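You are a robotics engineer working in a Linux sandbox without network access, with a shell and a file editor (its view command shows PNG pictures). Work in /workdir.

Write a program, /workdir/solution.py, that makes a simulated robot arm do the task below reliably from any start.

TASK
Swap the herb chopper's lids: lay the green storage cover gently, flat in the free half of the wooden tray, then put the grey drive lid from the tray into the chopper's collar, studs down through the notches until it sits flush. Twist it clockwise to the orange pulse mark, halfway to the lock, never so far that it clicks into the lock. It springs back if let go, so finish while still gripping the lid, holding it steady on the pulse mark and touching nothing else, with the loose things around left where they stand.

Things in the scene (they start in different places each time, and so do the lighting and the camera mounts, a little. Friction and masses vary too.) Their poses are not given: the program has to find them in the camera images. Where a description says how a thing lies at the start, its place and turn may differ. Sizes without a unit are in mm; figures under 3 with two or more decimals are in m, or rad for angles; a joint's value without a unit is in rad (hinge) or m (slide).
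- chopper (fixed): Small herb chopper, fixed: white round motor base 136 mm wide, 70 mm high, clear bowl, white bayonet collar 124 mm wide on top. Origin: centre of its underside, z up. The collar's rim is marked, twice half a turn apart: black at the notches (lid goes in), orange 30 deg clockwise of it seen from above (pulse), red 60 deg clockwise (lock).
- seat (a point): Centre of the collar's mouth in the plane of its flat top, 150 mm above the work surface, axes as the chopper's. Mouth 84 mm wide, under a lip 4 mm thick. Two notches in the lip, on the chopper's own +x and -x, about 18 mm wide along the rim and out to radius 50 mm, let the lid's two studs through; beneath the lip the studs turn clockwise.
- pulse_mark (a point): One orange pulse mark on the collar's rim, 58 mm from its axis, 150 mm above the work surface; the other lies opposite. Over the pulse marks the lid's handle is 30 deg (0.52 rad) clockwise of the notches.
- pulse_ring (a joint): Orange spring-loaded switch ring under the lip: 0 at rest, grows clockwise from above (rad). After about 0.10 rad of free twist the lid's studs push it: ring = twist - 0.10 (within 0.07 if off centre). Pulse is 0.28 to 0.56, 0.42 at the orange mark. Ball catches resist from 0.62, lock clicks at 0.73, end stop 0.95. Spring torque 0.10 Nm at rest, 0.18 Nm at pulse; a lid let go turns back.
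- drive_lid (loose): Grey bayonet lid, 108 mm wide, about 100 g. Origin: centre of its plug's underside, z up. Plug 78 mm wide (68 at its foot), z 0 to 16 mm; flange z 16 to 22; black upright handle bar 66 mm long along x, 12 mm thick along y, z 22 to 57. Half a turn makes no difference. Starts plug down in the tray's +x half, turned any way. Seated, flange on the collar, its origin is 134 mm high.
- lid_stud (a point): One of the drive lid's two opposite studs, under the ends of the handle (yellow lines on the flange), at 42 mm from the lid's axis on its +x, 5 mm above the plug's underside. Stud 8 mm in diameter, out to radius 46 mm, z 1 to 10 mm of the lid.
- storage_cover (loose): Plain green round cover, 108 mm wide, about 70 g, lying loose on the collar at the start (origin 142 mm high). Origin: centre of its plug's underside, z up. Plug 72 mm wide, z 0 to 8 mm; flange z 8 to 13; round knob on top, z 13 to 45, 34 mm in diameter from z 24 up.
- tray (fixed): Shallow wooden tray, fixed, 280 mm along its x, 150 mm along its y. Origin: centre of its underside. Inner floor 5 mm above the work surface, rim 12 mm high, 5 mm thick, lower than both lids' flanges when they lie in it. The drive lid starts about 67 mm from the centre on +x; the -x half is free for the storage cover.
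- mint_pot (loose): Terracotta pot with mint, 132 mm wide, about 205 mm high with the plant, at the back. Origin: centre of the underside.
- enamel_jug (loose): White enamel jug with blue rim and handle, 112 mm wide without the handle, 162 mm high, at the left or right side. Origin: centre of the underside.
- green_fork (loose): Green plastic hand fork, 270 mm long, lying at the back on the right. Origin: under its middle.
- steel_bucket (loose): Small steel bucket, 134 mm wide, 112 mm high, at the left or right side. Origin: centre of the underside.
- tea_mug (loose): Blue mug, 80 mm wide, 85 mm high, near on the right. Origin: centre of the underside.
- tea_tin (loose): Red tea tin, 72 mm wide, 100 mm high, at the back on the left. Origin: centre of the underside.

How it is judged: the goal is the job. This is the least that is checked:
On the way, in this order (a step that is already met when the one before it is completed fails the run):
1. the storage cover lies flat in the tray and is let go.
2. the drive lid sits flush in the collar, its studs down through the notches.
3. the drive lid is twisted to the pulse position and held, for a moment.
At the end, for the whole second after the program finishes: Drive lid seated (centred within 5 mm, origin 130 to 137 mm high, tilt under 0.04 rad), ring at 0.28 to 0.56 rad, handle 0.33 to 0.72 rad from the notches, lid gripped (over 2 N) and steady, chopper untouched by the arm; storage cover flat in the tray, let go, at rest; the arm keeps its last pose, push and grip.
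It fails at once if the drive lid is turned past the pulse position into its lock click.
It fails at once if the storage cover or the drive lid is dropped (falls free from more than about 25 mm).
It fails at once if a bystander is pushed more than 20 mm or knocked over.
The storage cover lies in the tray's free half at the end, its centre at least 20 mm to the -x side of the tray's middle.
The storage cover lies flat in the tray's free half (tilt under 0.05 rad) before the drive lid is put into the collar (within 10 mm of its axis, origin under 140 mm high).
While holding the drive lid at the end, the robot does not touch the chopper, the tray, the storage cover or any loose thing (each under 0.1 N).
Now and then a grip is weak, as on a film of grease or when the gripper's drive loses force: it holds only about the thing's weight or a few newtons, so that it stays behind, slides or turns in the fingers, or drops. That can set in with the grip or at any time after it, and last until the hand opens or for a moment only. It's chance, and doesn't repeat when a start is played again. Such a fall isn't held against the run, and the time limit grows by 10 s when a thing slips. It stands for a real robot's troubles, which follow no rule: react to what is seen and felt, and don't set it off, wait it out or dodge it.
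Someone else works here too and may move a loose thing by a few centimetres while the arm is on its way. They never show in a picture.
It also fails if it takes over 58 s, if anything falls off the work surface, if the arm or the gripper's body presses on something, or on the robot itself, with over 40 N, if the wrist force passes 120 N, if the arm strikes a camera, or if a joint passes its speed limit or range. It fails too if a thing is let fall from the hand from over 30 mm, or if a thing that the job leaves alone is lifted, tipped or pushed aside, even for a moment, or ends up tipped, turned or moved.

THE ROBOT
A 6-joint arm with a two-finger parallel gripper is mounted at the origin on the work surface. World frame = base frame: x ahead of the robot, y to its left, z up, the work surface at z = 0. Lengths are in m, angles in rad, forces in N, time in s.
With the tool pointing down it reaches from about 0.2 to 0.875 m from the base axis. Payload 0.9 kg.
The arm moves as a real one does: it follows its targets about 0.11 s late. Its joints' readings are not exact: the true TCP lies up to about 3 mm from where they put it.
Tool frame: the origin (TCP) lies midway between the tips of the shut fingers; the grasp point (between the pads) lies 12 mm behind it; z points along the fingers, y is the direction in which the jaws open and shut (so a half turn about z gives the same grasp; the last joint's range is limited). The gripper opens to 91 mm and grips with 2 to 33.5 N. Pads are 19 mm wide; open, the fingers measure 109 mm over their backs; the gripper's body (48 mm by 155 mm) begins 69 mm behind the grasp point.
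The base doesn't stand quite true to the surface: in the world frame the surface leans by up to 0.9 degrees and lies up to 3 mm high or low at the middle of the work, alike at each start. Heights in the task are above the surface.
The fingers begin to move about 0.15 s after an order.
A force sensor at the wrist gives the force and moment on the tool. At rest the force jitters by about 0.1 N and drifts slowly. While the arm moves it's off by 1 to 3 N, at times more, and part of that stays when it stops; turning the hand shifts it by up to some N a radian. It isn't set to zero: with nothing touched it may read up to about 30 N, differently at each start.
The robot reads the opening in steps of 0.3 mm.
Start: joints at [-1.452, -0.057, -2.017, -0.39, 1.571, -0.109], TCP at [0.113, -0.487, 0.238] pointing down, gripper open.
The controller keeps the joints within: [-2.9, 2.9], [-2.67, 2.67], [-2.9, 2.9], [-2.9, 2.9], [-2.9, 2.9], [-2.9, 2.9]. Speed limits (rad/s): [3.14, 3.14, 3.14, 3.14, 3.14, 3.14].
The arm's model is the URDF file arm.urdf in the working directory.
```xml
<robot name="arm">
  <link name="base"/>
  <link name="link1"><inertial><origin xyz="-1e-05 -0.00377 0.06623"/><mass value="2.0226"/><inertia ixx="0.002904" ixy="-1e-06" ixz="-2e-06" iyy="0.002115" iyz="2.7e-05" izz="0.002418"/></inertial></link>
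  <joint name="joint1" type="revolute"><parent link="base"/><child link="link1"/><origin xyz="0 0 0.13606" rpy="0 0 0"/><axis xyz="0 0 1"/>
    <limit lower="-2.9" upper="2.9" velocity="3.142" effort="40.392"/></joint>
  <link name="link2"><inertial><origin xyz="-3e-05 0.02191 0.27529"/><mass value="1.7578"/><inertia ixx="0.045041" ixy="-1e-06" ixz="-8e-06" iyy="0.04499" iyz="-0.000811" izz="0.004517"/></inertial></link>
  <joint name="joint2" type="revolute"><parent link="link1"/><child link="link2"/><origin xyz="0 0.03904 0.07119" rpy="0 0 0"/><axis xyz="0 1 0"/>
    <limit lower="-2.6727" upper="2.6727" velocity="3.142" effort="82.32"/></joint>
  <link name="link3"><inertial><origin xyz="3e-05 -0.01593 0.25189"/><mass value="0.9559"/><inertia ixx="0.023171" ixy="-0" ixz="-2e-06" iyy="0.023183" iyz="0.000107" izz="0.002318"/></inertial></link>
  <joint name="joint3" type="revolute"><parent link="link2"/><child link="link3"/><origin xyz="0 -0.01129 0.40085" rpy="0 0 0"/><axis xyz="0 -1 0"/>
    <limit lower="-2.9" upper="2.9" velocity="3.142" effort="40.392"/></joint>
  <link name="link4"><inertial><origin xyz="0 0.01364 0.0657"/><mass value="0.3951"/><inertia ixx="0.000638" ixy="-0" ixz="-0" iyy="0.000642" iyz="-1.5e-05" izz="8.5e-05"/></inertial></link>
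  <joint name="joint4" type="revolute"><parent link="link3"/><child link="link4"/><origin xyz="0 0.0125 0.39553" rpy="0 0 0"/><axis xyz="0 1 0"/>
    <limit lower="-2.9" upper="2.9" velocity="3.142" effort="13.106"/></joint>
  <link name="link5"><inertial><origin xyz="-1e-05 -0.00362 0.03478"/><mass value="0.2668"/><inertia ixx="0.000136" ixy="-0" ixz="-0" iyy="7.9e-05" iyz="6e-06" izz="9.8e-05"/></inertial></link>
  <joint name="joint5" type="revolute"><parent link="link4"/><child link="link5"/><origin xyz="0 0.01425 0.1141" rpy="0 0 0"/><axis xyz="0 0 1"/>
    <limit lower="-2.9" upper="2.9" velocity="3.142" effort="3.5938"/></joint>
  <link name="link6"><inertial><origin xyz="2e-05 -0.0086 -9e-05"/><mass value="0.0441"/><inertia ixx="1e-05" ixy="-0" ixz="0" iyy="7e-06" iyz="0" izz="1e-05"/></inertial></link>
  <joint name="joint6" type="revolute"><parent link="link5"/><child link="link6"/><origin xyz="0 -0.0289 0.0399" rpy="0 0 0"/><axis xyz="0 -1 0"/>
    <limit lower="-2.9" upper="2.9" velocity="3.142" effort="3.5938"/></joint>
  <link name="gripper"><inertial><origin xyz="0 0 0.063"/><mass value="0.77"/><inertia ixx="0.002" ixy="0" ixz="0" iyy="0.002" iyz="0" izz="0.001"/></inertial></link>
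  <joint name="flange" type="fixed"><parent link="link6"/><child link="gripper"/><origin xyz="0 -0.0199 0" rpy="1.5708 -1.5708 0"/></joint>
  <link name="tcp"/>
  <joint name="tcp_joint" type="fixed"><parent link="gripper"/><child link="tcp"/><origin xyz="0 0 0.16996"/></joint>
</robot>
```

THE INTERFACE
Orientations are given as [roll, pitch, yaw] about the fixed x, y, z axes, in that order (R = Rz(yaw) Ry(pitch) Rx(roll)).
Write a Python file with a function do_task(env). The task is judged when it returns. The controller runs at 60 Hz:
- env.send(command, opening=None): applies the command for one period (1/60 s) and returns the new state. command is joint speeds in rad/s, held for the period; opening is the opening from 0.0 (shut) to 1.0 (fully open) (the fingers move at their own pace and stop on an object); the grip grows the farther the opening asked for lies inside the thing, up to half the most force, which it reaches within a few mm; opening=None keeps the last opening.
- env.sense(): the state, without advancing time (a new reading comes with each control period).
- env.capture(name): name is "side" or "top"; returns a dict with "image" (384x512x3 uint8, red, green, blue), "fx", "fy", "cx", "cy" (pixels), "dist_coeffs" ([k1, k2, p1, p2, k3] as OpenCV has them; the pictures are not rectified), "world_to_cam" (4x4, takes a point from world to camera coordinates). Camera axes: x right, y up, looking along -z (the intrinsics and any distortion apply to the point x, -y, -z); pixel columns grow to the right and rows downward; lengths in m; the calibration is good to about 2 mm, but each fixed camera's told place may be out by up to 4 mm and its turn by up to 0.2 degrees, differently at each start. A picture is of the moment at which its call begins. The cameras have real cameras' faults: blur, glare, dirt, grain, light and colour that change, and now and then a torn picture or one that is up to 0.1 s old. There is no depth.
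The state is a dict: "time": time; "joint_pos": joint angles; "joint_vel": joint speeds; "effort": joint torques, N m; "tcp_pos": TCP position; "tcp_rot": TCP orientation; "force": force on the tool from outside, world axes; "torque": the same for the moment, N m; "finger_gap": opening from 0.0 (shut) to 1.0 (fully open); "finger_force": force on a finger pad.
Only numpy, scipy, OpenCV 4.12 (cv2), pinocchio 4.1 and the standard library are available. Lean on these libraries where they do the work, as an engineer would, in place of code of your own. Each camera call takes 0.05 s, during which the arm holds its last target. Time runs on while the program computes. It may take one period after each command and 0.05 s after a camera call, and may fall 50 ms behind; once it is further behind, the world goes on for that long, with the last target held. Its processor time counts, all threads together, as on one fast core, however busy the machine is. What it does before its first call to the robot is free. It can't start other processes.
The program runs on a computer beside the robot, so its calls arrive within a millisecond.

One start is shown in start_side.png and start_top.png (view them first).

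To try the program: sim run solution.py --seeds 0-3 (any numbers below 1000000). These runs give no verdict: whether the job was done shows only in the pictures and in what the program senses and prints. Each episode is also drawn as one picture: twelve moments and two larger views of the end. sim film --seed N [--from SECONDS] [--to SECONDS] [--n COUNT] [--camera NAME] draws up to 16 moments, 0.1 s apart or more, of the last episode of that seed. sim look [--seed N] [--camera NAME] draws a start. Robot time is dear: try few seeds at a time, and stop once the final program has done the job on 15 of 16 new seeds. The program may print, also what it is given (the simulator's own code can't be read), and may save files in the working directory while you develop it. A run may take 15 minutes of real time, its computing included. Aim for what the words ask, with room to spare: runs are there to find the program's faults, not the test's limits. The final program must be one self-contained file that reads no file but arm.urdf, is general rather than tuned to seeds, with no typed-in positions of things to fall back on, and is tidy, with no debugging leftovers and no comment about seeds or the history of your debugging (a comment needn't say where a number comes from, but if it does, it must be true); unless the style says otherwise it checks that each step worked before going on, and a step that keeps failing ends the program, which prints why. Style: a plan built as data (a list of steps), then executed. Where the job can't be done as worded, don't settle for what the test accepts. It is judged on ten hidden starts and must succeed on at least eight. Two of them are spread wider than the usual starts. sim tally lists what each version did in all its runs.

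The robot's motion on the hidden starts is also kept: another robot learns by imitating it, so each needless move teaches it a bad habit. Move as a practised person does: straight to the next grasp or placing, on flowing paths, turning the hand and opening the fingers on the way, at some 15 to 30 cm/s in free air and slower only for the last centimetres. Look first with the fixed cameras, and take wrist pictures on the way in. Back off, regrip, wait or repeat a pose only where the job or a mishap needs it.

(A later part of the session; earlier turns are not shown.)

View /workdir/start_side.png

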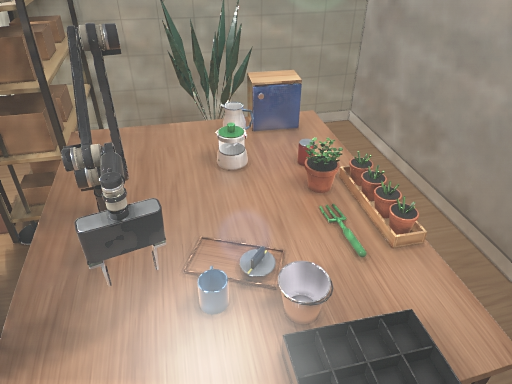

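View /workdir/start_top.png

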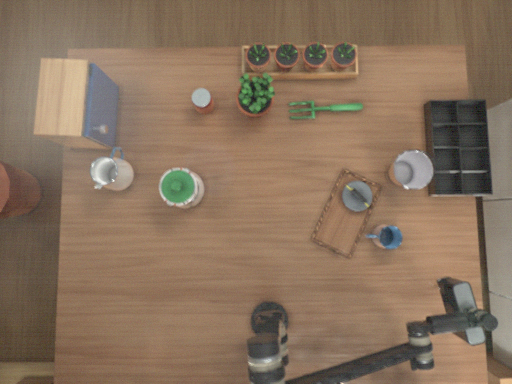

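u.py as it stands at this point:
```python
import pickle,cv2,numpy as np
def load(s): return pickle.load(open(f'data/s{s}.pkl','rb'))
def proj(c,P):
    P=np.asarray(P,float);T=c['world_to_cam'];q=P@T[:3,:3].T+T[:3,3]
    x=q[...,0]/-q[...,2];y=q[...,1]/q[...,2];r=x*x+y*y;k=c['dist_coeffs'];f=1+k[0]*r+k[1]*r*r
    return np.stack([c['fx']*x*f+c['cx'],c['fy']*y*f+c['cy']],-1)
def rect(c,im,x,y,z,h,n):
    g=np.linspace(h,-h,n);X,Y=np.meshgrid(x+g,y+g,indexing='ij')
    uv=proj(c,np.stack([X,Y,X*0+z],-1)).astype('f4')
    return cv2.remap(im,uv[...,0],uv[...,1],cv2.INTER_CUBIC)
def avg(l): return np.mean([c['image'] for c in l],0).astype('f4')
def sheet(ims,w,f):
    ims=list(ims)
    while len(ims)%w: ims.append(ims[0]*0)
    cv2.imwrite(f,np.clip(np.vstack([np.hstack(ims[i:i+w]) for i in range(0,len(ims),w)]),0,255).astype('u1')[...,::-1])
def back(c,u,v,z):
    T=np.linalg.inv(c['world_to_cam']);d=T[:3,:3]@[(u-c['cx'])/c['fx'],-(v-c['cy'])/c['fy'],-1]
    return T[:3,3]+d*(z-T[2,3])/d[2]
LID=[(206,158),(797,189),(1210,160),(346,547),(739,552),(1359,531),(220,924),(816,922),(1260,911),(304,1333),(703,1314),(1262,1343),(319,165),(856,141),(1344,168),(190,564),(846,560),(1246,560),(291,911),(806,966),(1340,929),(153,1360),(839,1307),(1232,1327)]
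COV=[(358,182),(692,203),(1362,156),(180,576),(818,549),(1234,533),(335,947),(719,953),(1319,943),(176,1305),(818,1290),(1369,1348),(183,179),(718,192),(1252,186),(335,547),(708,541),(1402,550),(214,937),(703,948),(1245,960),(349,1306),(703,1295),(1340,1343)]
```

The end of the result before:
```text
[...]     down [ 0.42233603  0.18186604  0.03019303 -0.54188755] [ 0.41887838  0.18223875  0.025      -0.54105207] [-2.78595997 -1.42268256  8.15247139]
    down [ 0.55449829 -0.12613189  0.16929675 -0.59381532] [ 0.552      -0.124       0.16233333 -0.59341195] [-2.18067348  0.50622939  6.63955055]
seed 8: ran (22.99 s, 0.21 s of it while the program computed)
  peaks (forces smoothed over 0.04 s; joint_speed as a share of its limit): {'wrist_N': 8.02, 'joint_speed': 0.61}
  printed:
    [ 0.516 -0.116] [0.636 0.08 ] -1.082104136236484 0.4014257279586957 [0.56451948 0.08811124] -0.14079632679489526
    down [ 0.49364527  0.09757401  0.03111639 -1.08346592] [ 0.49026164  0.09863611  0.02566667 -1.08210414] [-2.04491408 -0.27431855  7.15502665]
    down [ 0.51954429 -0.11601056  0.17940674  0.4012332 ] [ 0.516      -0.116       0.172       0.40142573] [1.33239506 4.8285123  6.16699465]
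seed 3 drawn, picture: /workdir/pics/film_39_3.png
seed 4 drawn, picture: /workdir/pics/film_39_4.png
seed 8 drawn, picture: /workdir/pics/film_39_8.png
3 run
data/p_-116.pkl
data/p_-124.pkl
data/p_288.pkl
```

View /workdir/pics/film_39_4.png

```bash
cd /workdir; python3 - <<'E'
from u import *
np.set_printoptions(precision=2,suppress=True,linewidth=200)
A=[]
for f in('288','-124','-116'):
    pics,log=pickle.load(open(f'data/p_{f}.pkl','rb'))
    for cam in('top','side'):
      for n,at in(('gotcover','gotcover'),('laid','in'),('overtray','gotlid'),('overlid','gotlid'),('gotlid','gotlid'),('hover','in'),('twisted','in')):
        c=pics[n][cam];u=proj(c[0],pics[at]['s']['tcp_pos']-[0,0,.01]).round().astype(int)
        A.append(cv2.resize(avg(c)[u[1]-34:u[1]+34,u[0]-34:u[0]+34],(272,272),interpolation=cv2.INTER_CUBIC))
    if f=='-124':
        f0=log[0][3]
        for t,p,q,s in log[::8]: print(t,'%.2f'%s['time'],(p*1000).round(),((np.r_[s['tcp_pos'],s['tcp_rot'][2]]-p)*1000).round(1),(s['force']-f0['force']).round(1),s['torque']-f0['torque'],'%.1f %.1f'%(s['finger_gap']*91,s['finger_force']))
sheet(A,7,'pics/a.png')
E
```

View /workdir/pics/a.png

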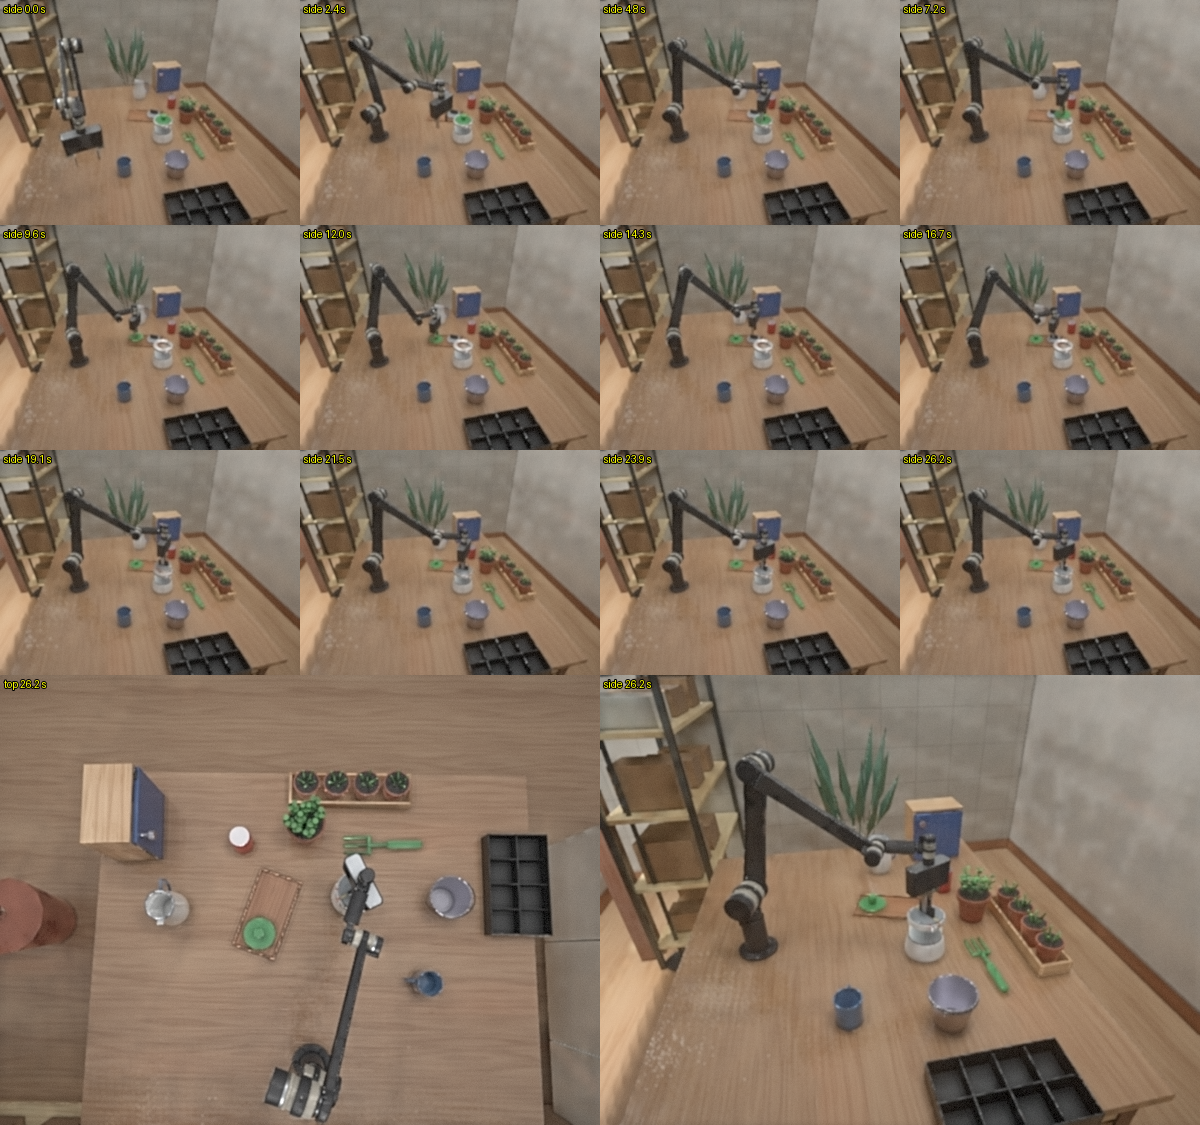

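```text
start 0.64 [  114.  -485.   236. -1342.] [-0.  -0.   0.  -0.1] [0. 0. 0.] [0. 0. 0.] 91.0 0.0
start 0.78 [  118.  -482.   236. -1336.] [-4.  -3.5  1.  -6.6] [ 0.1 -0.  -0.1] [-0.    0.    0.01] 91.0 0.0
start 0.91 [  126.  -475.   235. -1321.] [ -9.7  -7.4   2.  -16.1] [ 0.1  0.3 -0.1] [ 0.    0.02 -0.01] 77.3 0.0
start 1.04 [  140.  -464.   235. -1298.] [-12.4 -10.3   2.7 -20.9] [-0.2 -0.  -0. ] [ 0.01  0.02 -0.  ] 68.8 0.0
start 1.18 [  157.  -450.   234. -1268.] [-14.8 -12.9   3.2 -25.2] [-0.3  0.4  0.1] [ 0.02  0.01 -0.01] 68.2 0.0
start 1.31 [  178.  -432.   233. -1232.] [-17.1 -15.4   3.5 -29.4] [-0.   0.3 -0.3] [ 0.02  0.01 -0.  ] 68.2 0.0
start 1.44 [  202.  -413.   232. -1191.] [-19.2 -17.5   3.7 -33.2] [ 1.  -0.1 -0.6] [ 0.02  0.   -0.01] 68.2 0.0
start 1.57 [  229.  -391.   232. -1146.] [-20.9 -19.1   3.8 -36.4] [ 0.1 -0.8  0.1] [ 0.02  0.   -0.02] 68.2 0.0
start 1.71 [  257.  -367.   231. -1097.] [-22.2 -20.4   3.8 -38.9] [-0.2 -0.5 -0.2] [ 0.02  0.01 -0.03] 68.2 0.0
start 1.84 [  287.  -343.   229. -1046.] [-23.2 -21.2   3.7 -40.7] [ 1.  -0.3  0.3] [ 0.02 -0.01 -0.03] 68.2 0.0
start 1.98 [ 318. -317.  228. -994.] [-23.8 -21.6   3.9 -41.7] [ 0.5 -0.2  0.4] [ 0.03 -0.01 -0.04] 68.2 0.0
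start 2.11 [ 348. -292.  227. -941.] [-24.4 -20.8   3.1 -41.5] [ 0.  -0.4  0.3] [ 0.02 -0.02 -0.05] 68.2 0.0
start 2.24 [ 379. -267.  226. -889.] [-23.6 -19.8   3.  -39.5] [ 0.1 -0.7  0. ] [ 0.03 -0.02 -0.05] 68.2 0.0
start 2.38 [ 409. -242.  225. -838.] [-22.3 -18.3   3.  -37.4] [ 1.2 -0.7 -0.6] [ 0.03 -0.02 -0.06] 68.2 0.0
start 2.51 [ 437. -219.  224. -789.] [-21.3 -17.3   3.1 -35.8] [ 0.4 -1.  -0.1] [ 0.04 -0.02 -0.08] 68.2 0.0
start 2.64 [ 464. -197.  223. -744.] [-19.9 -15.9   3.1 -33.3] [ 0.6 -0.5  1. ] [ 0.04 -0.03 -0.09] 68.2 0.0
start 2.77 [ 488. -177.  222. -703.] [-18.1 -14.2   3.1 -29.9] [ 0.3 -0.6  0.4] [ 0.03 -0.03 -0.09] 68.2 0.0
start 2.91 [ 509. -160.  222. -667.] [-15.9 -12.1   3.1 -25.7] [1.  0.1 0.7] [ 0.05 -0.03 -0.09] 68.2 0.0
start 3.04 [ 526. -145.  221. -637.] [-13.2  -9.7   3.  -20.8] [ 1.1 -0.6 -0.8] [ 0.04 -0.05 -0.1 ] 68.2 0.0
start 3.17 [ 540. -134.  220. -614.] [ -9.7  -7.9   3.2 -15.9] [ 1.3 -0.4  0.5] [ 0.05 -0.06 -0.1 ] 68.2 0.0
start 3.31 [ 548. -127.  220. -599.] [ -5.6  -6.    3.3 -11. ] [ 1.5 -0.7  0.5] [ 0.04 -0.06 -0.11] 68.2 0.0
start 3.44 [ 552. -124.  220. -593.] [-1.6 -3.4  3.1 -5.2] [ 1.8 -0.6  0. ] [ 0.05 -0.05 -0.11] 68.2 0.0
start 3.58 [ 552. -124.  220. -593.] [ 0.8 -1.9  3.  -1.7] [ 1.2 -0.5  0.1] [ 0.05 -0.05 -0.12] 68.2 0.0
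start 3.71 [ 552. -124.  220. -593.] [ 1.  -1.9  3.  -1.6] [ 1.1 -0.4  0.1] [ 0.03 -0.04 -0.11] 68.2 0.0
overcover 4.14 [ 552. -124.  218. -593.] [ 1.1 -2.   5.3 -1.7] [ 1.  -0.6  0.1] [ 0.05 -0.05 -0.11] 68.2 0.0
overcover 4.28 [ 552. -124.  207. -593.] [ 2.3 -2.3 13.3 -1.5] [ 1.1 -0.5  0.1] [ 0.03 -0.04 -0.11] 68.2 0.0
overcover 4.41 [ 552. -124.  191. -593.] [ 1.9 -2.1 15.7 -1.4] [ 0.8 -0.9  0.4] [ 0.05 -0.03 -0.1 ] 68.2 0.0
overcover 4.54 [ 552. -124.  176. -593.] [ 1.5 -1.9 14.4 -1.4] [ 1.  -0.2 -0.6] [ 0.05 -0.04 -0.11] 68.2 0.0
overcover 4.67 [ 552. -124.  167. -593.] [ 1.3 -1.9  9.6 -1.4] [ 1.3 -0.4 -0.3] [ 0.03 -0.04 -0.13] 68.2 0.0
overcover 4.81 [ 552. -124.  166. -593.] [ 1.1 -2.   3.5 -1.6] [ 1.  -0.9 -0.1] [ 0.05 -0.03 -0.1 ] 68.2 0.0
overcover 4.94 [ 552. -124.  166. -593.] [ 1.4 -2.3  3.2 -2.1] [ 1.  -0.6  0.2] [ 0.04 -0.04 -0.12] 68.2 0.0
overcover 5.08 [ 552. -124.  166. -593.] [ 1.4 -2.4  3.2 -2.2] [ 1.  -0.5  0. ] [ 0.04 -0.03 -0.1 ] 68.2 0.0
overcover 5.21 [ 552. -124.  166. -593.] [ 1.4 -2.2  3.1 -2. ] [ 1.1 -0.5 -0. ] [ 0.03 -0.03 -0.1 ] 54.5 0.0
overcover 5.34 [ 552. -124.  166. -593.] [ 1.4 -2.   3.  -1.6] [ 1.  -0.6  0. ] [ 0.03 -0.04 -0.11] 35.2 0.0
overcover 5.47 [ 552. -124.  166. -593.] [ 1.3 -2.1  3.  -1.8] [ 0.9 -0.5  0. ] [ 0.04  0.   -0.1 ] 33.3 16.7
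overcover 5.61 [ 552. -124.  166. -593.] [ 1.3 -2.1  3.  -1.7] [ 0.9 -0.5  0.2] [ 0.05 -0.01 -0.11] 33.3 16.7
overcover 5.74 [ 552. -124.  166. -593.] [ 1.3 -2.1  3.  -1.7] [ 0.9 -0.6  0.2] [ 0.04 -0.03 -0.11] 33.3 16.7
overcover 5.88 [ 552. -124.  166. -593.] [ 1.3 -2.1  3.  -1.7] [ 0.9 -0.5  0.2] [ 0.03 -0.04 -0.12] 33.3 16.7
overcover 6.01 [ 552. -124.  166. -593.] [ 1.3 -2.1  3.  -1.7] [ 0.7 -0.5  0.4] [ 0.05  0.01 -0.11] 33.3 16.8
gotcover 6.44 [ 552. -124.  166. -593.] [ 1.3 -2.1  2.9 -1.7] [ 0.5 -0.4  0.9] [ 0.06  0.05 -0.11] 33.3 16.8
gotcover 6.58 [ 552. -124.  173. -593.] [ 0.8 -2.  -4.3 -1.9] [ 1.2 -0.7 -0.3] [ 0.01 -0.11 -0.11] 33.3 16.7
gotcover 6.71 [ 552. -124.  186. -593.] [ -0.4  -1.5 -10.4  -2.5] [ 0.9 -0.7 -1.1] [ 0.03 -0.05 -0.1 ] 33.3 16.7
gotcover 6.84 [ 552. -124.  197. -593.] [ 0.8 -1.8 -6.7 -2.2] [ 1.2 -0.4 -0.6] [ 0.03 -0.04 -0.1 ] 33.3 16.7
gotcover 6.97 [ 552. -123.  200. -593.] [ 1.8 -2.7  1.1 -2. ] [ 1.4 -0.9 -0.1] [ 0.03 -0.05 -0.1 ] 33.3 16.7
gotcover 7.11 [ 548. -114.  200. -592.] [  4.8 -10.8   3.8  -3. ] [ 1.1 -1.3 -0.5] [-0.02 -0.06 -0.12] 33.3 16.7
gotcover 7.24 [ 539.  -95.  200. -588.] [  7.6 -17.1   3.6  -4.4] [ 0.9 -1.2 -0.7] [ 0.01 -0.04 -0.1 ] 33.3 16.7
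gotcover 7.38 [ 528.  -69.  200. -584.] [ 10.1 -22.    3.2  -5.1] [ 0.7 -1.5 -0.9] [ 0.   -0.05 -0.11] 33.3 16.7
gotcover 7.51 [ 514.  -38.  200. -579.] [ 12.  -25.8   3.2  -5.4] [ 1.1 -1.2 -0.2] [ 0.01 -0.05 -0.11] 33.3 16.7
gotcover 7.64 [ 499.   -3.  200. -573.] [ 13.3 -28.3   3.2  -5.6] [ 0.9  0.2 -0. ] [ 0.03 -0.03 -0.12] 33.3 16.7
gotcover 7.78 [ 483.   34.  200. -566.] [ 14.1 -29.4   3.2  -5.6] [ 1.4 -1.6 -0.3] [ 0.03 -0.04 -0.11] 33.3 16.7
gotcover 7.91 [ 468.   70.  200. -560.] [ 14.4 -29.    3.4  -5.3] [ 1.3  0.4 -0.4] [ 0.04 -0.02 -0.11] 33.3 16.7
gotcover 8.04 [ 453.  104.  200. -554.] [ 13.6 -26.2   3.4  -3.7] [ 1.  -0.7 -0.4] [ 0.03 -0.04 -0.11] 33.3 16.7
gotcover 8.18 [ 440.  134.  200. -549.] [ 11.9 -21.5   3.4   0.1] [ 0.8 -1.5 -0.5] [ 0.03 -0.03 -0.12] 33.3 16.7
gotcover 8.31 [ 429.  159.  200. -545.] [  9.7 -16.8   3.4   1. ] [ 1.6 -0.  -0.3] [ 0.05 -0.02 -0.11] 33.3 16.7
gotcover 8.44 [ 422.  175.  200. -542.] [  6.9 -10.8   3.4   1.8] [ 0.3 -0.1 -0.6] [ 0.05 -0.01 -0.11] 33.3 16.7
gotcover 8.57 [ 419.  182.  200. -541.] [ 3.6 -3.7  3.3  2.4] [ 0.3 -0.4 -0.9] [ 0.06 -0.02 -0.12] 33.3 16.7
gotcover 8.71 [ 419.  182.  190. -541.] [ 1.8  0.1 12.2  1.3] [ 0.9 -0.4  0.3] [ 0.04 -0.02 -0.12] 33.3 16.7
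gotcover 8.84 [ 419.  182.  161. -541.] [ 2.6  0.1 26.7 -0.1] [ 0.9 -0.1  0.2] [ 0.02 -0.03 -0.11] 33.3 16.7
gotcover 8.97 [ 419.  182.  123. -541.] [ 2.9 -0.2 33.6 -0.2] [ 2.  -0.4 -0.3] [ 0.02 -0.04 -0.12] 33.3 16.7
gotcover 9.11 [ 419.  182.   85. -541.] [ 2.8 -0.2 32.6 -0.2] [ 1.1 -1.2  0.2] [ 0.03 -0.04 -0.12] 33.3 16.7
gotcover 9.24 [ 419.  182.   57. -541.] [ 2.4 -0.2 23.8 -1.3] [ 1.6 -1.1 -1.3] [ 0.06 -0.03 -0.11] 33.3 16.7
gotcover 9.38 [ 419.  182.   50. -541.] [ 2.3 -2.2  8.1 -3.4] [ 1.1 -0.5 -1.3] [ 0.03 -0.03 -0.11] 33.3 16.7
gotcover 9.51 [ 419.  182.   50. -541.] [ 2.7 -1.   3.3 -3.5] [ 1.1 -0.7 -0.4] [ 0.04 -0.04 -0.11] 33.3 16.7
gotcover 9.64 [ 419.  182.   50. -541.] [ 3.  -0.9  3.  -3.4] [ 1.2 -0.8 -0.3] [ 0.03 -0.05 -0.11] 33.3 16.7
overtray 10.07 [ 419.  182.   47. -541.] [ 3.  -0.6  4.5 -1.7] [ 0.9 -0.7 -0.4] [ 0.04 -0.04 -0.12] 33.3 16.7
overtray 10.21 [ 419.  182.   45. -541.] [ 2.9 -0.5  4.6 -1.5] [ 1.2 -0.3 -0.4] [ 0.04 -0.04 -0.12] 33.3 16.7
overtray 10.34 [ 419.  182.   42. -541.] [ 2.8 -0.5  4.5 -1.4] [ 0.9 -0.9 -0.7] [ 0.03 -0.02 -0.11] 33.3 16.7
overtray 10.47 [ 419.  182.   39. -541.] [ 2.7 -0.5  4.4 -1.4] [ 0.8 -0.7 -0.5] [ 0.03 -0.03 -0.1 ] 33.3 16.7
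overtray 10.61 [ 419.  182.   37. -541.] [ 2.7 -0.5  4.4 -1.4] [ 0.9 -0.6 -0.5] [ 0.03 -0.02 -0.12] 33.3 16.7
overtray 10.74 [ 419.  182.   34. -541.] [ 2.7 -0.5  4.4 -1.4] [ 0.8 -1.  -0.7] [ 0.02 -0.03 -0.11] 33.3 16.7
overtray 10.88 [ 419.  182.   31. -541.] [ 2.7 -0.5  4.4 -1.4] [ 0.9 -0.6 -0.6] [ 0.03 -0.03 -0.12] 33.3 16.7
overtray 11.01 [ 419.  182.   29. -541.] [ 2.8 -0.4  4.4 -1.4] [ 0.9 -0.5 -0.4] [ 0.04 -0.03 -0.11] 33.3 16.7
overtray 11.14 [ 419.  182.   26. -541.] [ 2.8 -0.4  4.4 -1.4] [ 1.1 -0.7 -0.4] [ 0.03 -0.04 -0.11] 33.3 16.7
overtray 11.28 [ 419.  182.   27. -541.] [ 3.9 -0.1  3.  -0.5] [-1.1 -1.4  8.2] [-0.31  0.4  -0.13] 33.3 16.8
overtray 11.41 [ 419.  182.   27. -541.] [ 3.9 -0.2  3.  -0.5] [ 0.5 -0.6  5.8] [-0.12  0.1  -0.13] 33.3 16.8
overtray 11.54 [ 419.  182.   27. -541.] [ 3.9 -0.2  3.  -0.5] [ 0.4 -0.6  5.8] [-0.12  0.1  -0.12] 33.3 16.8
overtray 11.68 [ 419.  182.   27. -541.] [ 3.9 -0.2  3.  -0.5] [ 0.5 -0.8  5.9] [-0.12  0.11 -0.13] 33.3 16.8
overtray 11.81 [ 419.  182.   27. -541.] [ 2.9 -0.   2.3 -0.7] [ 0.6 -0.8 -0.3] [ 0.03  0.02 -0.11] 36.7 0.0
overtray 11.94 [ 419.  182.   27. -541.] [ 2.7 -0.1  2.2 -1.3] [ 1.1 -0.8  0.3] [ 0.05 -0.04 -0.1 ] 54.0 0.0
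overtray 12.07 [ 419.  182.   27. -541.] [ 2.9 -0.8  2.1 -1.5] [ 1.1 -0.9  0.1] [ 0.01 -0.04 -0.12] 58.9 0.0
overtray 12.21 [ 419.  182.   27. -541.] [ 2.7 -0.5  2.1 -1.4] [ 0.9 -0.6  0. ] [ 0.03 -0.04 -0.12] 59.2 0.0
overtray 12.34 [ 419.  182.   27. -541.] [ 2.7 -0.6  2.1 -1.4] [ 1.1 -0.5  0.1] [ 0.04 -0.04 -0.11] 59.2 0.0
laid 12.78 [ 419.  182.   30. -541.] [ 2.6 -0.6 -0.7 -1.4] [ 1.2 -0.5 -0.2] [ 0.04 -0.04 -0.11] 59.2 0.0
laid 12.91 [ 419.  182.   48. -541.] [  1.1  -1.  -12.2  -1.4] [ 0.8 -1.  -0.6] [ 0.03 -0.03 -0.12] 59.2 0.0
laid 13.04 [ 419.  182.   70. -541.] [  1.2  -1.  -15.8  -1.4] [ 1.2 -0.8  0. ] [ 0.03 -0.04 -0.12] 59.2 0.0
laid 13.18 [ 419.  182.   84. -541.] [ 1.9 -0.8 -8.9 -1.4] [ 1.4 -0.4  0. ] [ 0.03 -0.03 -0.11] 59.2 0.0
laid 13.31 [ 426.  180.   85. -541.] [-5.   1.7  0.8  0.5] [ 0.5 -0.8  0.8] [ 0.01 -0.   -0.13] 59.2 0.0
laid 13.44 [ 454.  172.   85. -541.] [-20.2   7.6   2.6   4.5] [ 0.7 -0.2  0.8] [ 0.05  0.02 -0.11] 59.2 0.0
laid 13.57 [ 492.  162.   85. -541.] [-27.7   9.8   3.    4. ] [ 0.2 -0.2 -0.4] [ 0.04 -0.01 -0.11] 59.2 0.0
laid 13.71 [ 529.  152.   85. -541.] [-26.4   9.2   3.3   3.1] [ 0.6 -0.4 -0.1] [ 0.03 -0.06 -0.12] 59.2 0.0
laid 13.84 [ 553.  145.   85. -541.] [-15.7   3.4   3.5  -1.2] [ 2.  -1.2  0.3] [ 0.03 -0.06 -0.11] 59.2 0.0
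laid 13.97 [ 556.  144.   85. -541.] [-0.8 -1.2  3.5 -2. ] [ 1.6 -0.6  0.5] [ 0.   -0.1  -0.11] 59.2 0.0
laid 14.11 [ 556.  144.   85. -541.] [ 1.9 -1.6  3.  -1.5] [ 1.1 -0.6 -0. ] [ 0.03 -0.04 -0.12] 59.2 0.0
overlid 14.54 [ 556.  144.   85. -541.] [ 2.4 -1.3  3.2 -1.4] [ 0.8 -0.6  0.1] [ 0.04 -0.04 -0.12] 59.2 0.0
overlid 14.68 [ 556.  144.   76. -541.] [ 3.1 -1.2 10.1 -1.4] [ 0.7 -0.4  0.4] [ 0.03 -0.03 -0.12] 59.2 0.0
overlid 14.81 [ 556.  144.   61. -541.] [ 3.8 -1.  15.3 -1.5] [ 0.8 -1.3  0.6] [ 0.04 -0.02 -0.12] 59.2 0.0
overlid 14.94 [ 556.  144.   46. -541.] [ 3.  -1.2 14.2 -1.6] [ 0.7 -0.6 -0.4] [ 0.04 -0.03 -0.11] 59.2 0.0
overlid 15.07 [ 556.  144.   37. -541.] [ 2.4 -1.2  8.8 -1.5] [ 0.6 -0.7 -0.6] [ 0.03 -0.04 -0.12] 59.2 0.0
overlid 15.21 [ 556.  144.   37. -541.] [ 2.3 -1.1  3.  -1.5] [ 1.1 -0.7 -0.2] [ 0.04 -0.04 -0.12] 59.2 0.0
overlid 15.34 [ 556.  144.   37. -541.] [ 2.7 -1.   2.8 -1.4] [ 1.1 -0.7  0.1] [ 0.03 -0.03 -0.11] 59.2 0.0
overlid 15.47 [ 556.  144.   37. -541.] [ 2.7 -1.   2.8 -1.4] [ 0.9 -0.6  0.1] [ 0.04 -0.03 -0.11] 58.7 0.0
overlid 15.61 [ 556.  144.   37. -541.] [ 2.7 -1.   2.8 -1.3] [ 0.9 -0.6  0.1] [ 0.04 -0.03 -0.11] 42.9 0.0
overlid 15.74 [ 556.  144.   37. -541.] [ 2.7 -1.   2.8 -1.4] [ 0.9 -0.6  0. ] [ 0.04 -0.04 -0.11] 23.5 0.0
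overlid 15.88 [ 556.  144.   37. -541.] [ 2.6 -0.8  2.8 -1.2] [ 1.2 -0.8  0. ] [ 0.02 -0.08 -0.11] 11.9 16.7
overlid 16.01 [ 556.  144.   37. -541.] [ 2.6 -0.8  2.8 -1.3] [ 0.9 -0.7  0.2] [ 0.03 -0.03 -0.12] 11.9 16.7
overlid 16.14 [ 556.  144.   37. -541.] [ 2.6 -0.8  2.8 -1.3] [ 0.7 -0.8  0.2] [ 0.02 -0.02 -0.11] 11.9 16.7
overlid 16.27 [ 556.  144.   37. -541.] [ 2.6 -0.8  2.8 -1.3] [ 0.8 -0.6  0.1] [ 0.04 -0.02 -0.11] 11.9 16.7
overlid 16.41 [ 556.  144.   37. -541.] [ 2.6 -0.8  2.8 -1.3] [ 0.8 -0.6  0.2] [ 0.02 -0.02 -0.11] 11.9 16.7
gotlid 16.84 [ 556.  144.   38. -541.] [ 2.6 -0.8  2.  -1.3] [ 0.8 -0.7  0.2] [ 0.04 -0.02 -0.12] 11.9 16.7
gotlid 16.98 [ 556.  144.   55. -541.] [  0.9  -1.2 -13.4  -1. ] [ 1.  -0.9 -1.9] [ 0.04 -0.03 -0.12] 11.9 16.7
gotlid 17.11 [ 556.  144.   89. -541.] [ -0.4  -0.8 -26.6  -1.1] [ 0.7 -0.8 -2. ] [ 0.03 -0.02 -0.12] 11.9 16.7
gotlid 17.24 [ 556.  144.  129. -541.] [  0.3  -0.9 -31.6  -1.1] [ 1.5 -1.  -1. ] [ 0.03 -0.05 -0.11] 11.9 16.7
gotlid 17.38 [ 556.  144.  166. -541.] [  0.9  -1.1 -29.3  -1.1] [ 1.2 -0.9  0.1] [ 0.04 -0.04 -0.12] 11.9 16.7
gotlid 17.51 [ 556.  144.  193. -541.] [  1.3  -1.1 -19.9  -1.1] [ 1.1 -0.2  0. ] [ 0.04 -0.05 -0.11] 11.9 16.7
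gotlid 17.64 [ 556.  144.  200. -541.] [ 1.5 -0.6 -4.2 -1. ] [ 1.1 -1.3  0. ] [ 0.05 -0.04 -0.12] 11.9 16.7
gotlid 17.77 [ 556.  132.  200. -543.] [ 0.7 10.4  0.9  4.1] [ 1.  -0.  -1.2] [-0.   -0.   -0.11] 11.9 16.7
gotlid 17.91 [ 555.  109.  200. -548.] [ 1.8 19.5  2.7  6.4] [ 0.9  0.8 -1.1] [ 0.09 -0.04 -0.12] 11.9 16.7
gotlid 18.04 [ 555.   77.  200. -554.] [ 1.9 25.1  2.6  6. ] [ 0.8 -0.4 -0.1] [ 0.06 -0.03 -0.12] 11.9 16.7
gotlid 18.18 [ 554.   40.  200. -561.] [ 2.2 29.1  2.6  6.1] [ 1.5 -1.  -0.7] [ 0.06 -0.03 -0.11] 11.9 16.7
gotlid 18.31 [ 554.   -0.  200. -569.] [ 2.3 30.7  2.6  5.9] [ 0.4 -1.2 -2. ] [ 0.05 -0.03 -0.11] 11.9 16.7
gotlid 18.44 [ 553.  -39.  200. -577.] [ 2.2 29.7  2.7  5.2] [ 0.8 -0.7 -0.3] [ 0.04 -0.03 -0.1 ] 11.9 16.7
gotlid 18.57 [ 553.  -74.  200. -584.] [ 0.9 24.4  2.5  1.2] [-0.1 -1.  -1.4] [ 0.04 -0.04 -0.12] 11.9 16.7
gotlid 18.71 [ 552. -102.  200. -589.] [ 0.3 18.1  2.7 -1. ] [ 1.2 -1.  -0.8] [ 0.   -0.04 -0.11] 11.9 16.7
gotlid 18.84 [ 552. -120.  200. -593.] [-0.1  9.9  2.8 -2.3] [ 0.9 -1.1 -1.4] [-0.01 -0.01 -0.11] 11.9 16.7
gotlid 18.98 [ 552. -124.  200. -593.] [ 0.2  0.2  3.  -3.5] [ 0.9 -1.4 -0.7] [-0.03 -0.04 -0.12] 11.9 16.7
gotlid 19.11 [ 552. -124.  198. -593.] [ 0.5 -2.   4.4 -2.5] [ 0.7 -0.8 -1.2] [ 0.04 -0.01 -0.1 ] 11.9 16.7
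gotlid 19.24 [ 552. -124.  195. -593.] [ 1.9 -1.9  6.5 -1.8] [ 0.8 -0.6 -0.6] [ 0.02 -0.04 -0.11] 11.9 16.7
gotlid 19.38 [ 552. -124.  192. -593.] [ 2.  -1.5  5.7 -1.8] [ 0.8 -0.6 -0.6] [ 0.03 -0.02 -0.11] 11.9 16.7
gotlid 19.51 [ 552. -124.  192. -593.] [ 1.6 -1.6  3.6 -1.8] [ 0.7 -0.6 -0.9] [ 0.03 -0.03 -0.11] 11.9 16.7
gotlid 19.64 [ 552. -124.  192. -593.] [ 1.4 -1.8  3.2 -1.8] [ 0.9 -0.5 -0.9] [ 0.04 -0.03 -0.1 ] 11.9 16.7
hover 20.07 [ 552. -124.  191. -593.] [ 1.3 -1.8  3.7 -1.4] [ 0.9 -0.4 -0.7] [ 0.04 -0.03 -0.1 ] 11.9 16.7
hover 20.21 [ 552. -124.  189. -593.] [ 1.3 -1.9  5.1 -1.4] [ 1.  -0.5 -0.5] [ 0.04 -0.03 -0.1 ] 11.9 16.7
hover 20.34 [ 552. -124.  186. -593.] [ 1.2 -1.8  5.  -1.4] [ 0.8 -0.8 -0.6] [ 0.03 -0.03 -0.12] 11.9 16.7
hover 20.48 [ 552. -124.  183. -593.] [ 1.2 -1.8  5.  -1.4] [ 0.9 -0.4 -0.7] [ 0.04 -0.04 -0.11] 11.9 16.7
hover 20.61 [ 552. -124.  181. -593.] [ 1.3 -1.9  5.  -1.4] [ 0.8 -0.7 -0.7] [ 0.03 -0.03 -0.12] 11.9 16.7
hover 20.74 [ 552. -124.  178. -593.] [ 1.3 -1.9  5.  -1.4] [ 0.7 -0.7 -0.8] [ 0.04 -0.02 -0.12] 11.9 16.7
hover 20.88 [ 552. -124.  175. -593.] [ 1.3 -1.9  5.  -1.4] [ 0.9 -0.7 -0.7] [ 0.03 -0.03 -0.11] 11.9 16.7
hover 21.01 [ 552. -124.  173. -593.] [ 1.3 -1.9  5.  -1.4] [ 0.6 -0.5 -0.9] [ 0.04 -0.02 -0.12] 11.9 16.7
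hover 21.14 [ 552. -124.  170. -593.] [ 1.3 -1.9  5.  -1.4] [ 0.7 -0.6 -0.6] [ 0.04 -0.02 -0.1 ] 11.9 16.7
hover 21.27 [ 552. -124.  167. -593.] [ 1.3 -1.9  5.  -1.4] [ 0.7 -0.5 -0.7] [ 0.02 -0.03 -0.09] 11.9 16.7
hover 21.41 [ 552. -124.  165. -593.] [ 1.3 -1.9  5.  -1.4] [ 0.9 -0.6 -0.8] [ 0.04 -0.05 -0.11] 11.9 16.7
hover 21.54 [ 552. -124.  165. -593.] [ 2.7 -2.2  4.8 -0.3] [-1.5 -0.   6.5] [ 0.3   0.54 -0.1 ] 11.9 16.7
hover 21.68 [ 552. -124.  165. -593.] [ 2.9 -2.2  4.8 -0.5] [-0.5 -0.3  5.8] [ 0.25  0.39 -0.11] 11.9 16.7
hover 21.81 [ 552. -124.  165. -593.] [ 2.9 -2.2  4.8 -0.5] [ 0.2 -0.4  5.9] [ 0.22  0.29 -0.11] 11.9 16.7
hover 21.94 [ 552. -124.  165. -593.] [ 2.9 -2.2  4.8 -0.5] [ 0.2 -0.4  5.9] [ 0.22  0.28 -0.11] 11.9 16.7
in 22.38 [ 552. -124.  165. -603.] [ 2.9 -2.2  4.8  7.9] [ 0.3 -0.5  5.9] [ 0.21  0.28 -0.06] 11.9 16.7
in 22.51 [ 552. -124.  165. -633.] [ 2.8 -2.4  4.8 22.9] [ 0.3 -0.6  5.7] [ 0.19  0.27 -0.05] 11.9 16.7
in 22.64 [ 552. -124.  165. -680.] [ 2.8 -2.6  4.8 36. ] [-0.  -0.9  5.8] [ 0.17  0.3  -0.02] 11.9 16.8
in 22.77 [ 552. -124.  165. -739.] [ 2.7 -2.7  4.8 45.9] [-0.8 -0.8  6.6] [0.19 0.36 0.01] 11.9 16.8
in 22.91 [ 552. -124.  165. -805.] [ 2.5 -3.5  4.8 53.1] [ 0.6 -1.8  5.9] [0.1  0.1  0.12] 11.9 16.8
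in 23.04 [ 552. -124.  165. -875.] [ 2.5 -3.5  4.8 55.8] [ 0.6 -1.5  5.7] [0.08 0.03 0.14] 11.9 16.8
in 23.18 [ 552. -124.  165. -944.] [ 2.5 -3.5  4.8 55.1] [ 1.  -1.8  5.3] [ 0.04 -0.04  0.18] 11.9 16.8
in 23.31 [  552.  -124.   165. -1006.] [ 2.5 -3.5  4.8 50.7] [ 1.2 -1.7  4.9] [ 0.01 -0.1   0.19] 11.9 16.8
in 23.44 [  552.  -124.   165. -1058.] [ 2.5 -3.5  4.8 42.8] [ 1.4 -1.7  4.6] [-0.01 -0.14  0.23] 11.9 16.8
in 23.57 [  552.  -124.   165. -1095.] [ 2.5 -3.6  4.8 31.3] [ 1.7 -2.   4.1] [-0.02 -0.21  0.23] 11.9 16.8
in 23.71 [  552.  -124.   165. -1113.] [ 2.5 -3.5  4.8 14.7] [ 1.7 -2.7  4.6] [-0.18 -0.26  0.23] 11.9 16.8
in 23.84 [  552.  -124.   165. -1113.] [ 2.5 -3.5  4.8  2.1] [ 1.6 -2.9  5.8] [-0.28 -0.21  0.24] 11.9 16.8
in 23.98 [  552.  -124.   165. -1113.] [ 2.5 -3.5  4.8  0.3] [ 1.6 -2.9  5.7] [-0.28 -0.22  0.26] 11.9 16.8
in 24.11 [  552.  -124.   165. -1113.] [ 2.5 -3.5  4.8  0.1] [ 1.6 -2.9  5.8] [-0.28 -0.23  0.27] 11.9 16.8
in 24.24 [  552.  -124.   165. -1113.] [ 2.5 -3.5  4.8  0.1] [ 1.4 -2.9  5.7] [-0.3  -0.22  0.25] 11.9 16.8
in 24.38 [  552.  -124.   165. -1113.] [ 2.5 -3.5  4.8  0.1] [ 1.5 -3.   5.8] [-0.29 -0.2   0.25] 11.9 16.8
in 24.51 [  552.  -124.   165. -1113.] [ 2.5 -3.5  4.8  0. ] [ 1.6 -2.8  5.8] [-0.29 -0.22  0.25] 11.9 16.8
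Traceback (most recent call last):
  File "<stdin>", line 8, in <module>
KeyError: 'twisted'
```

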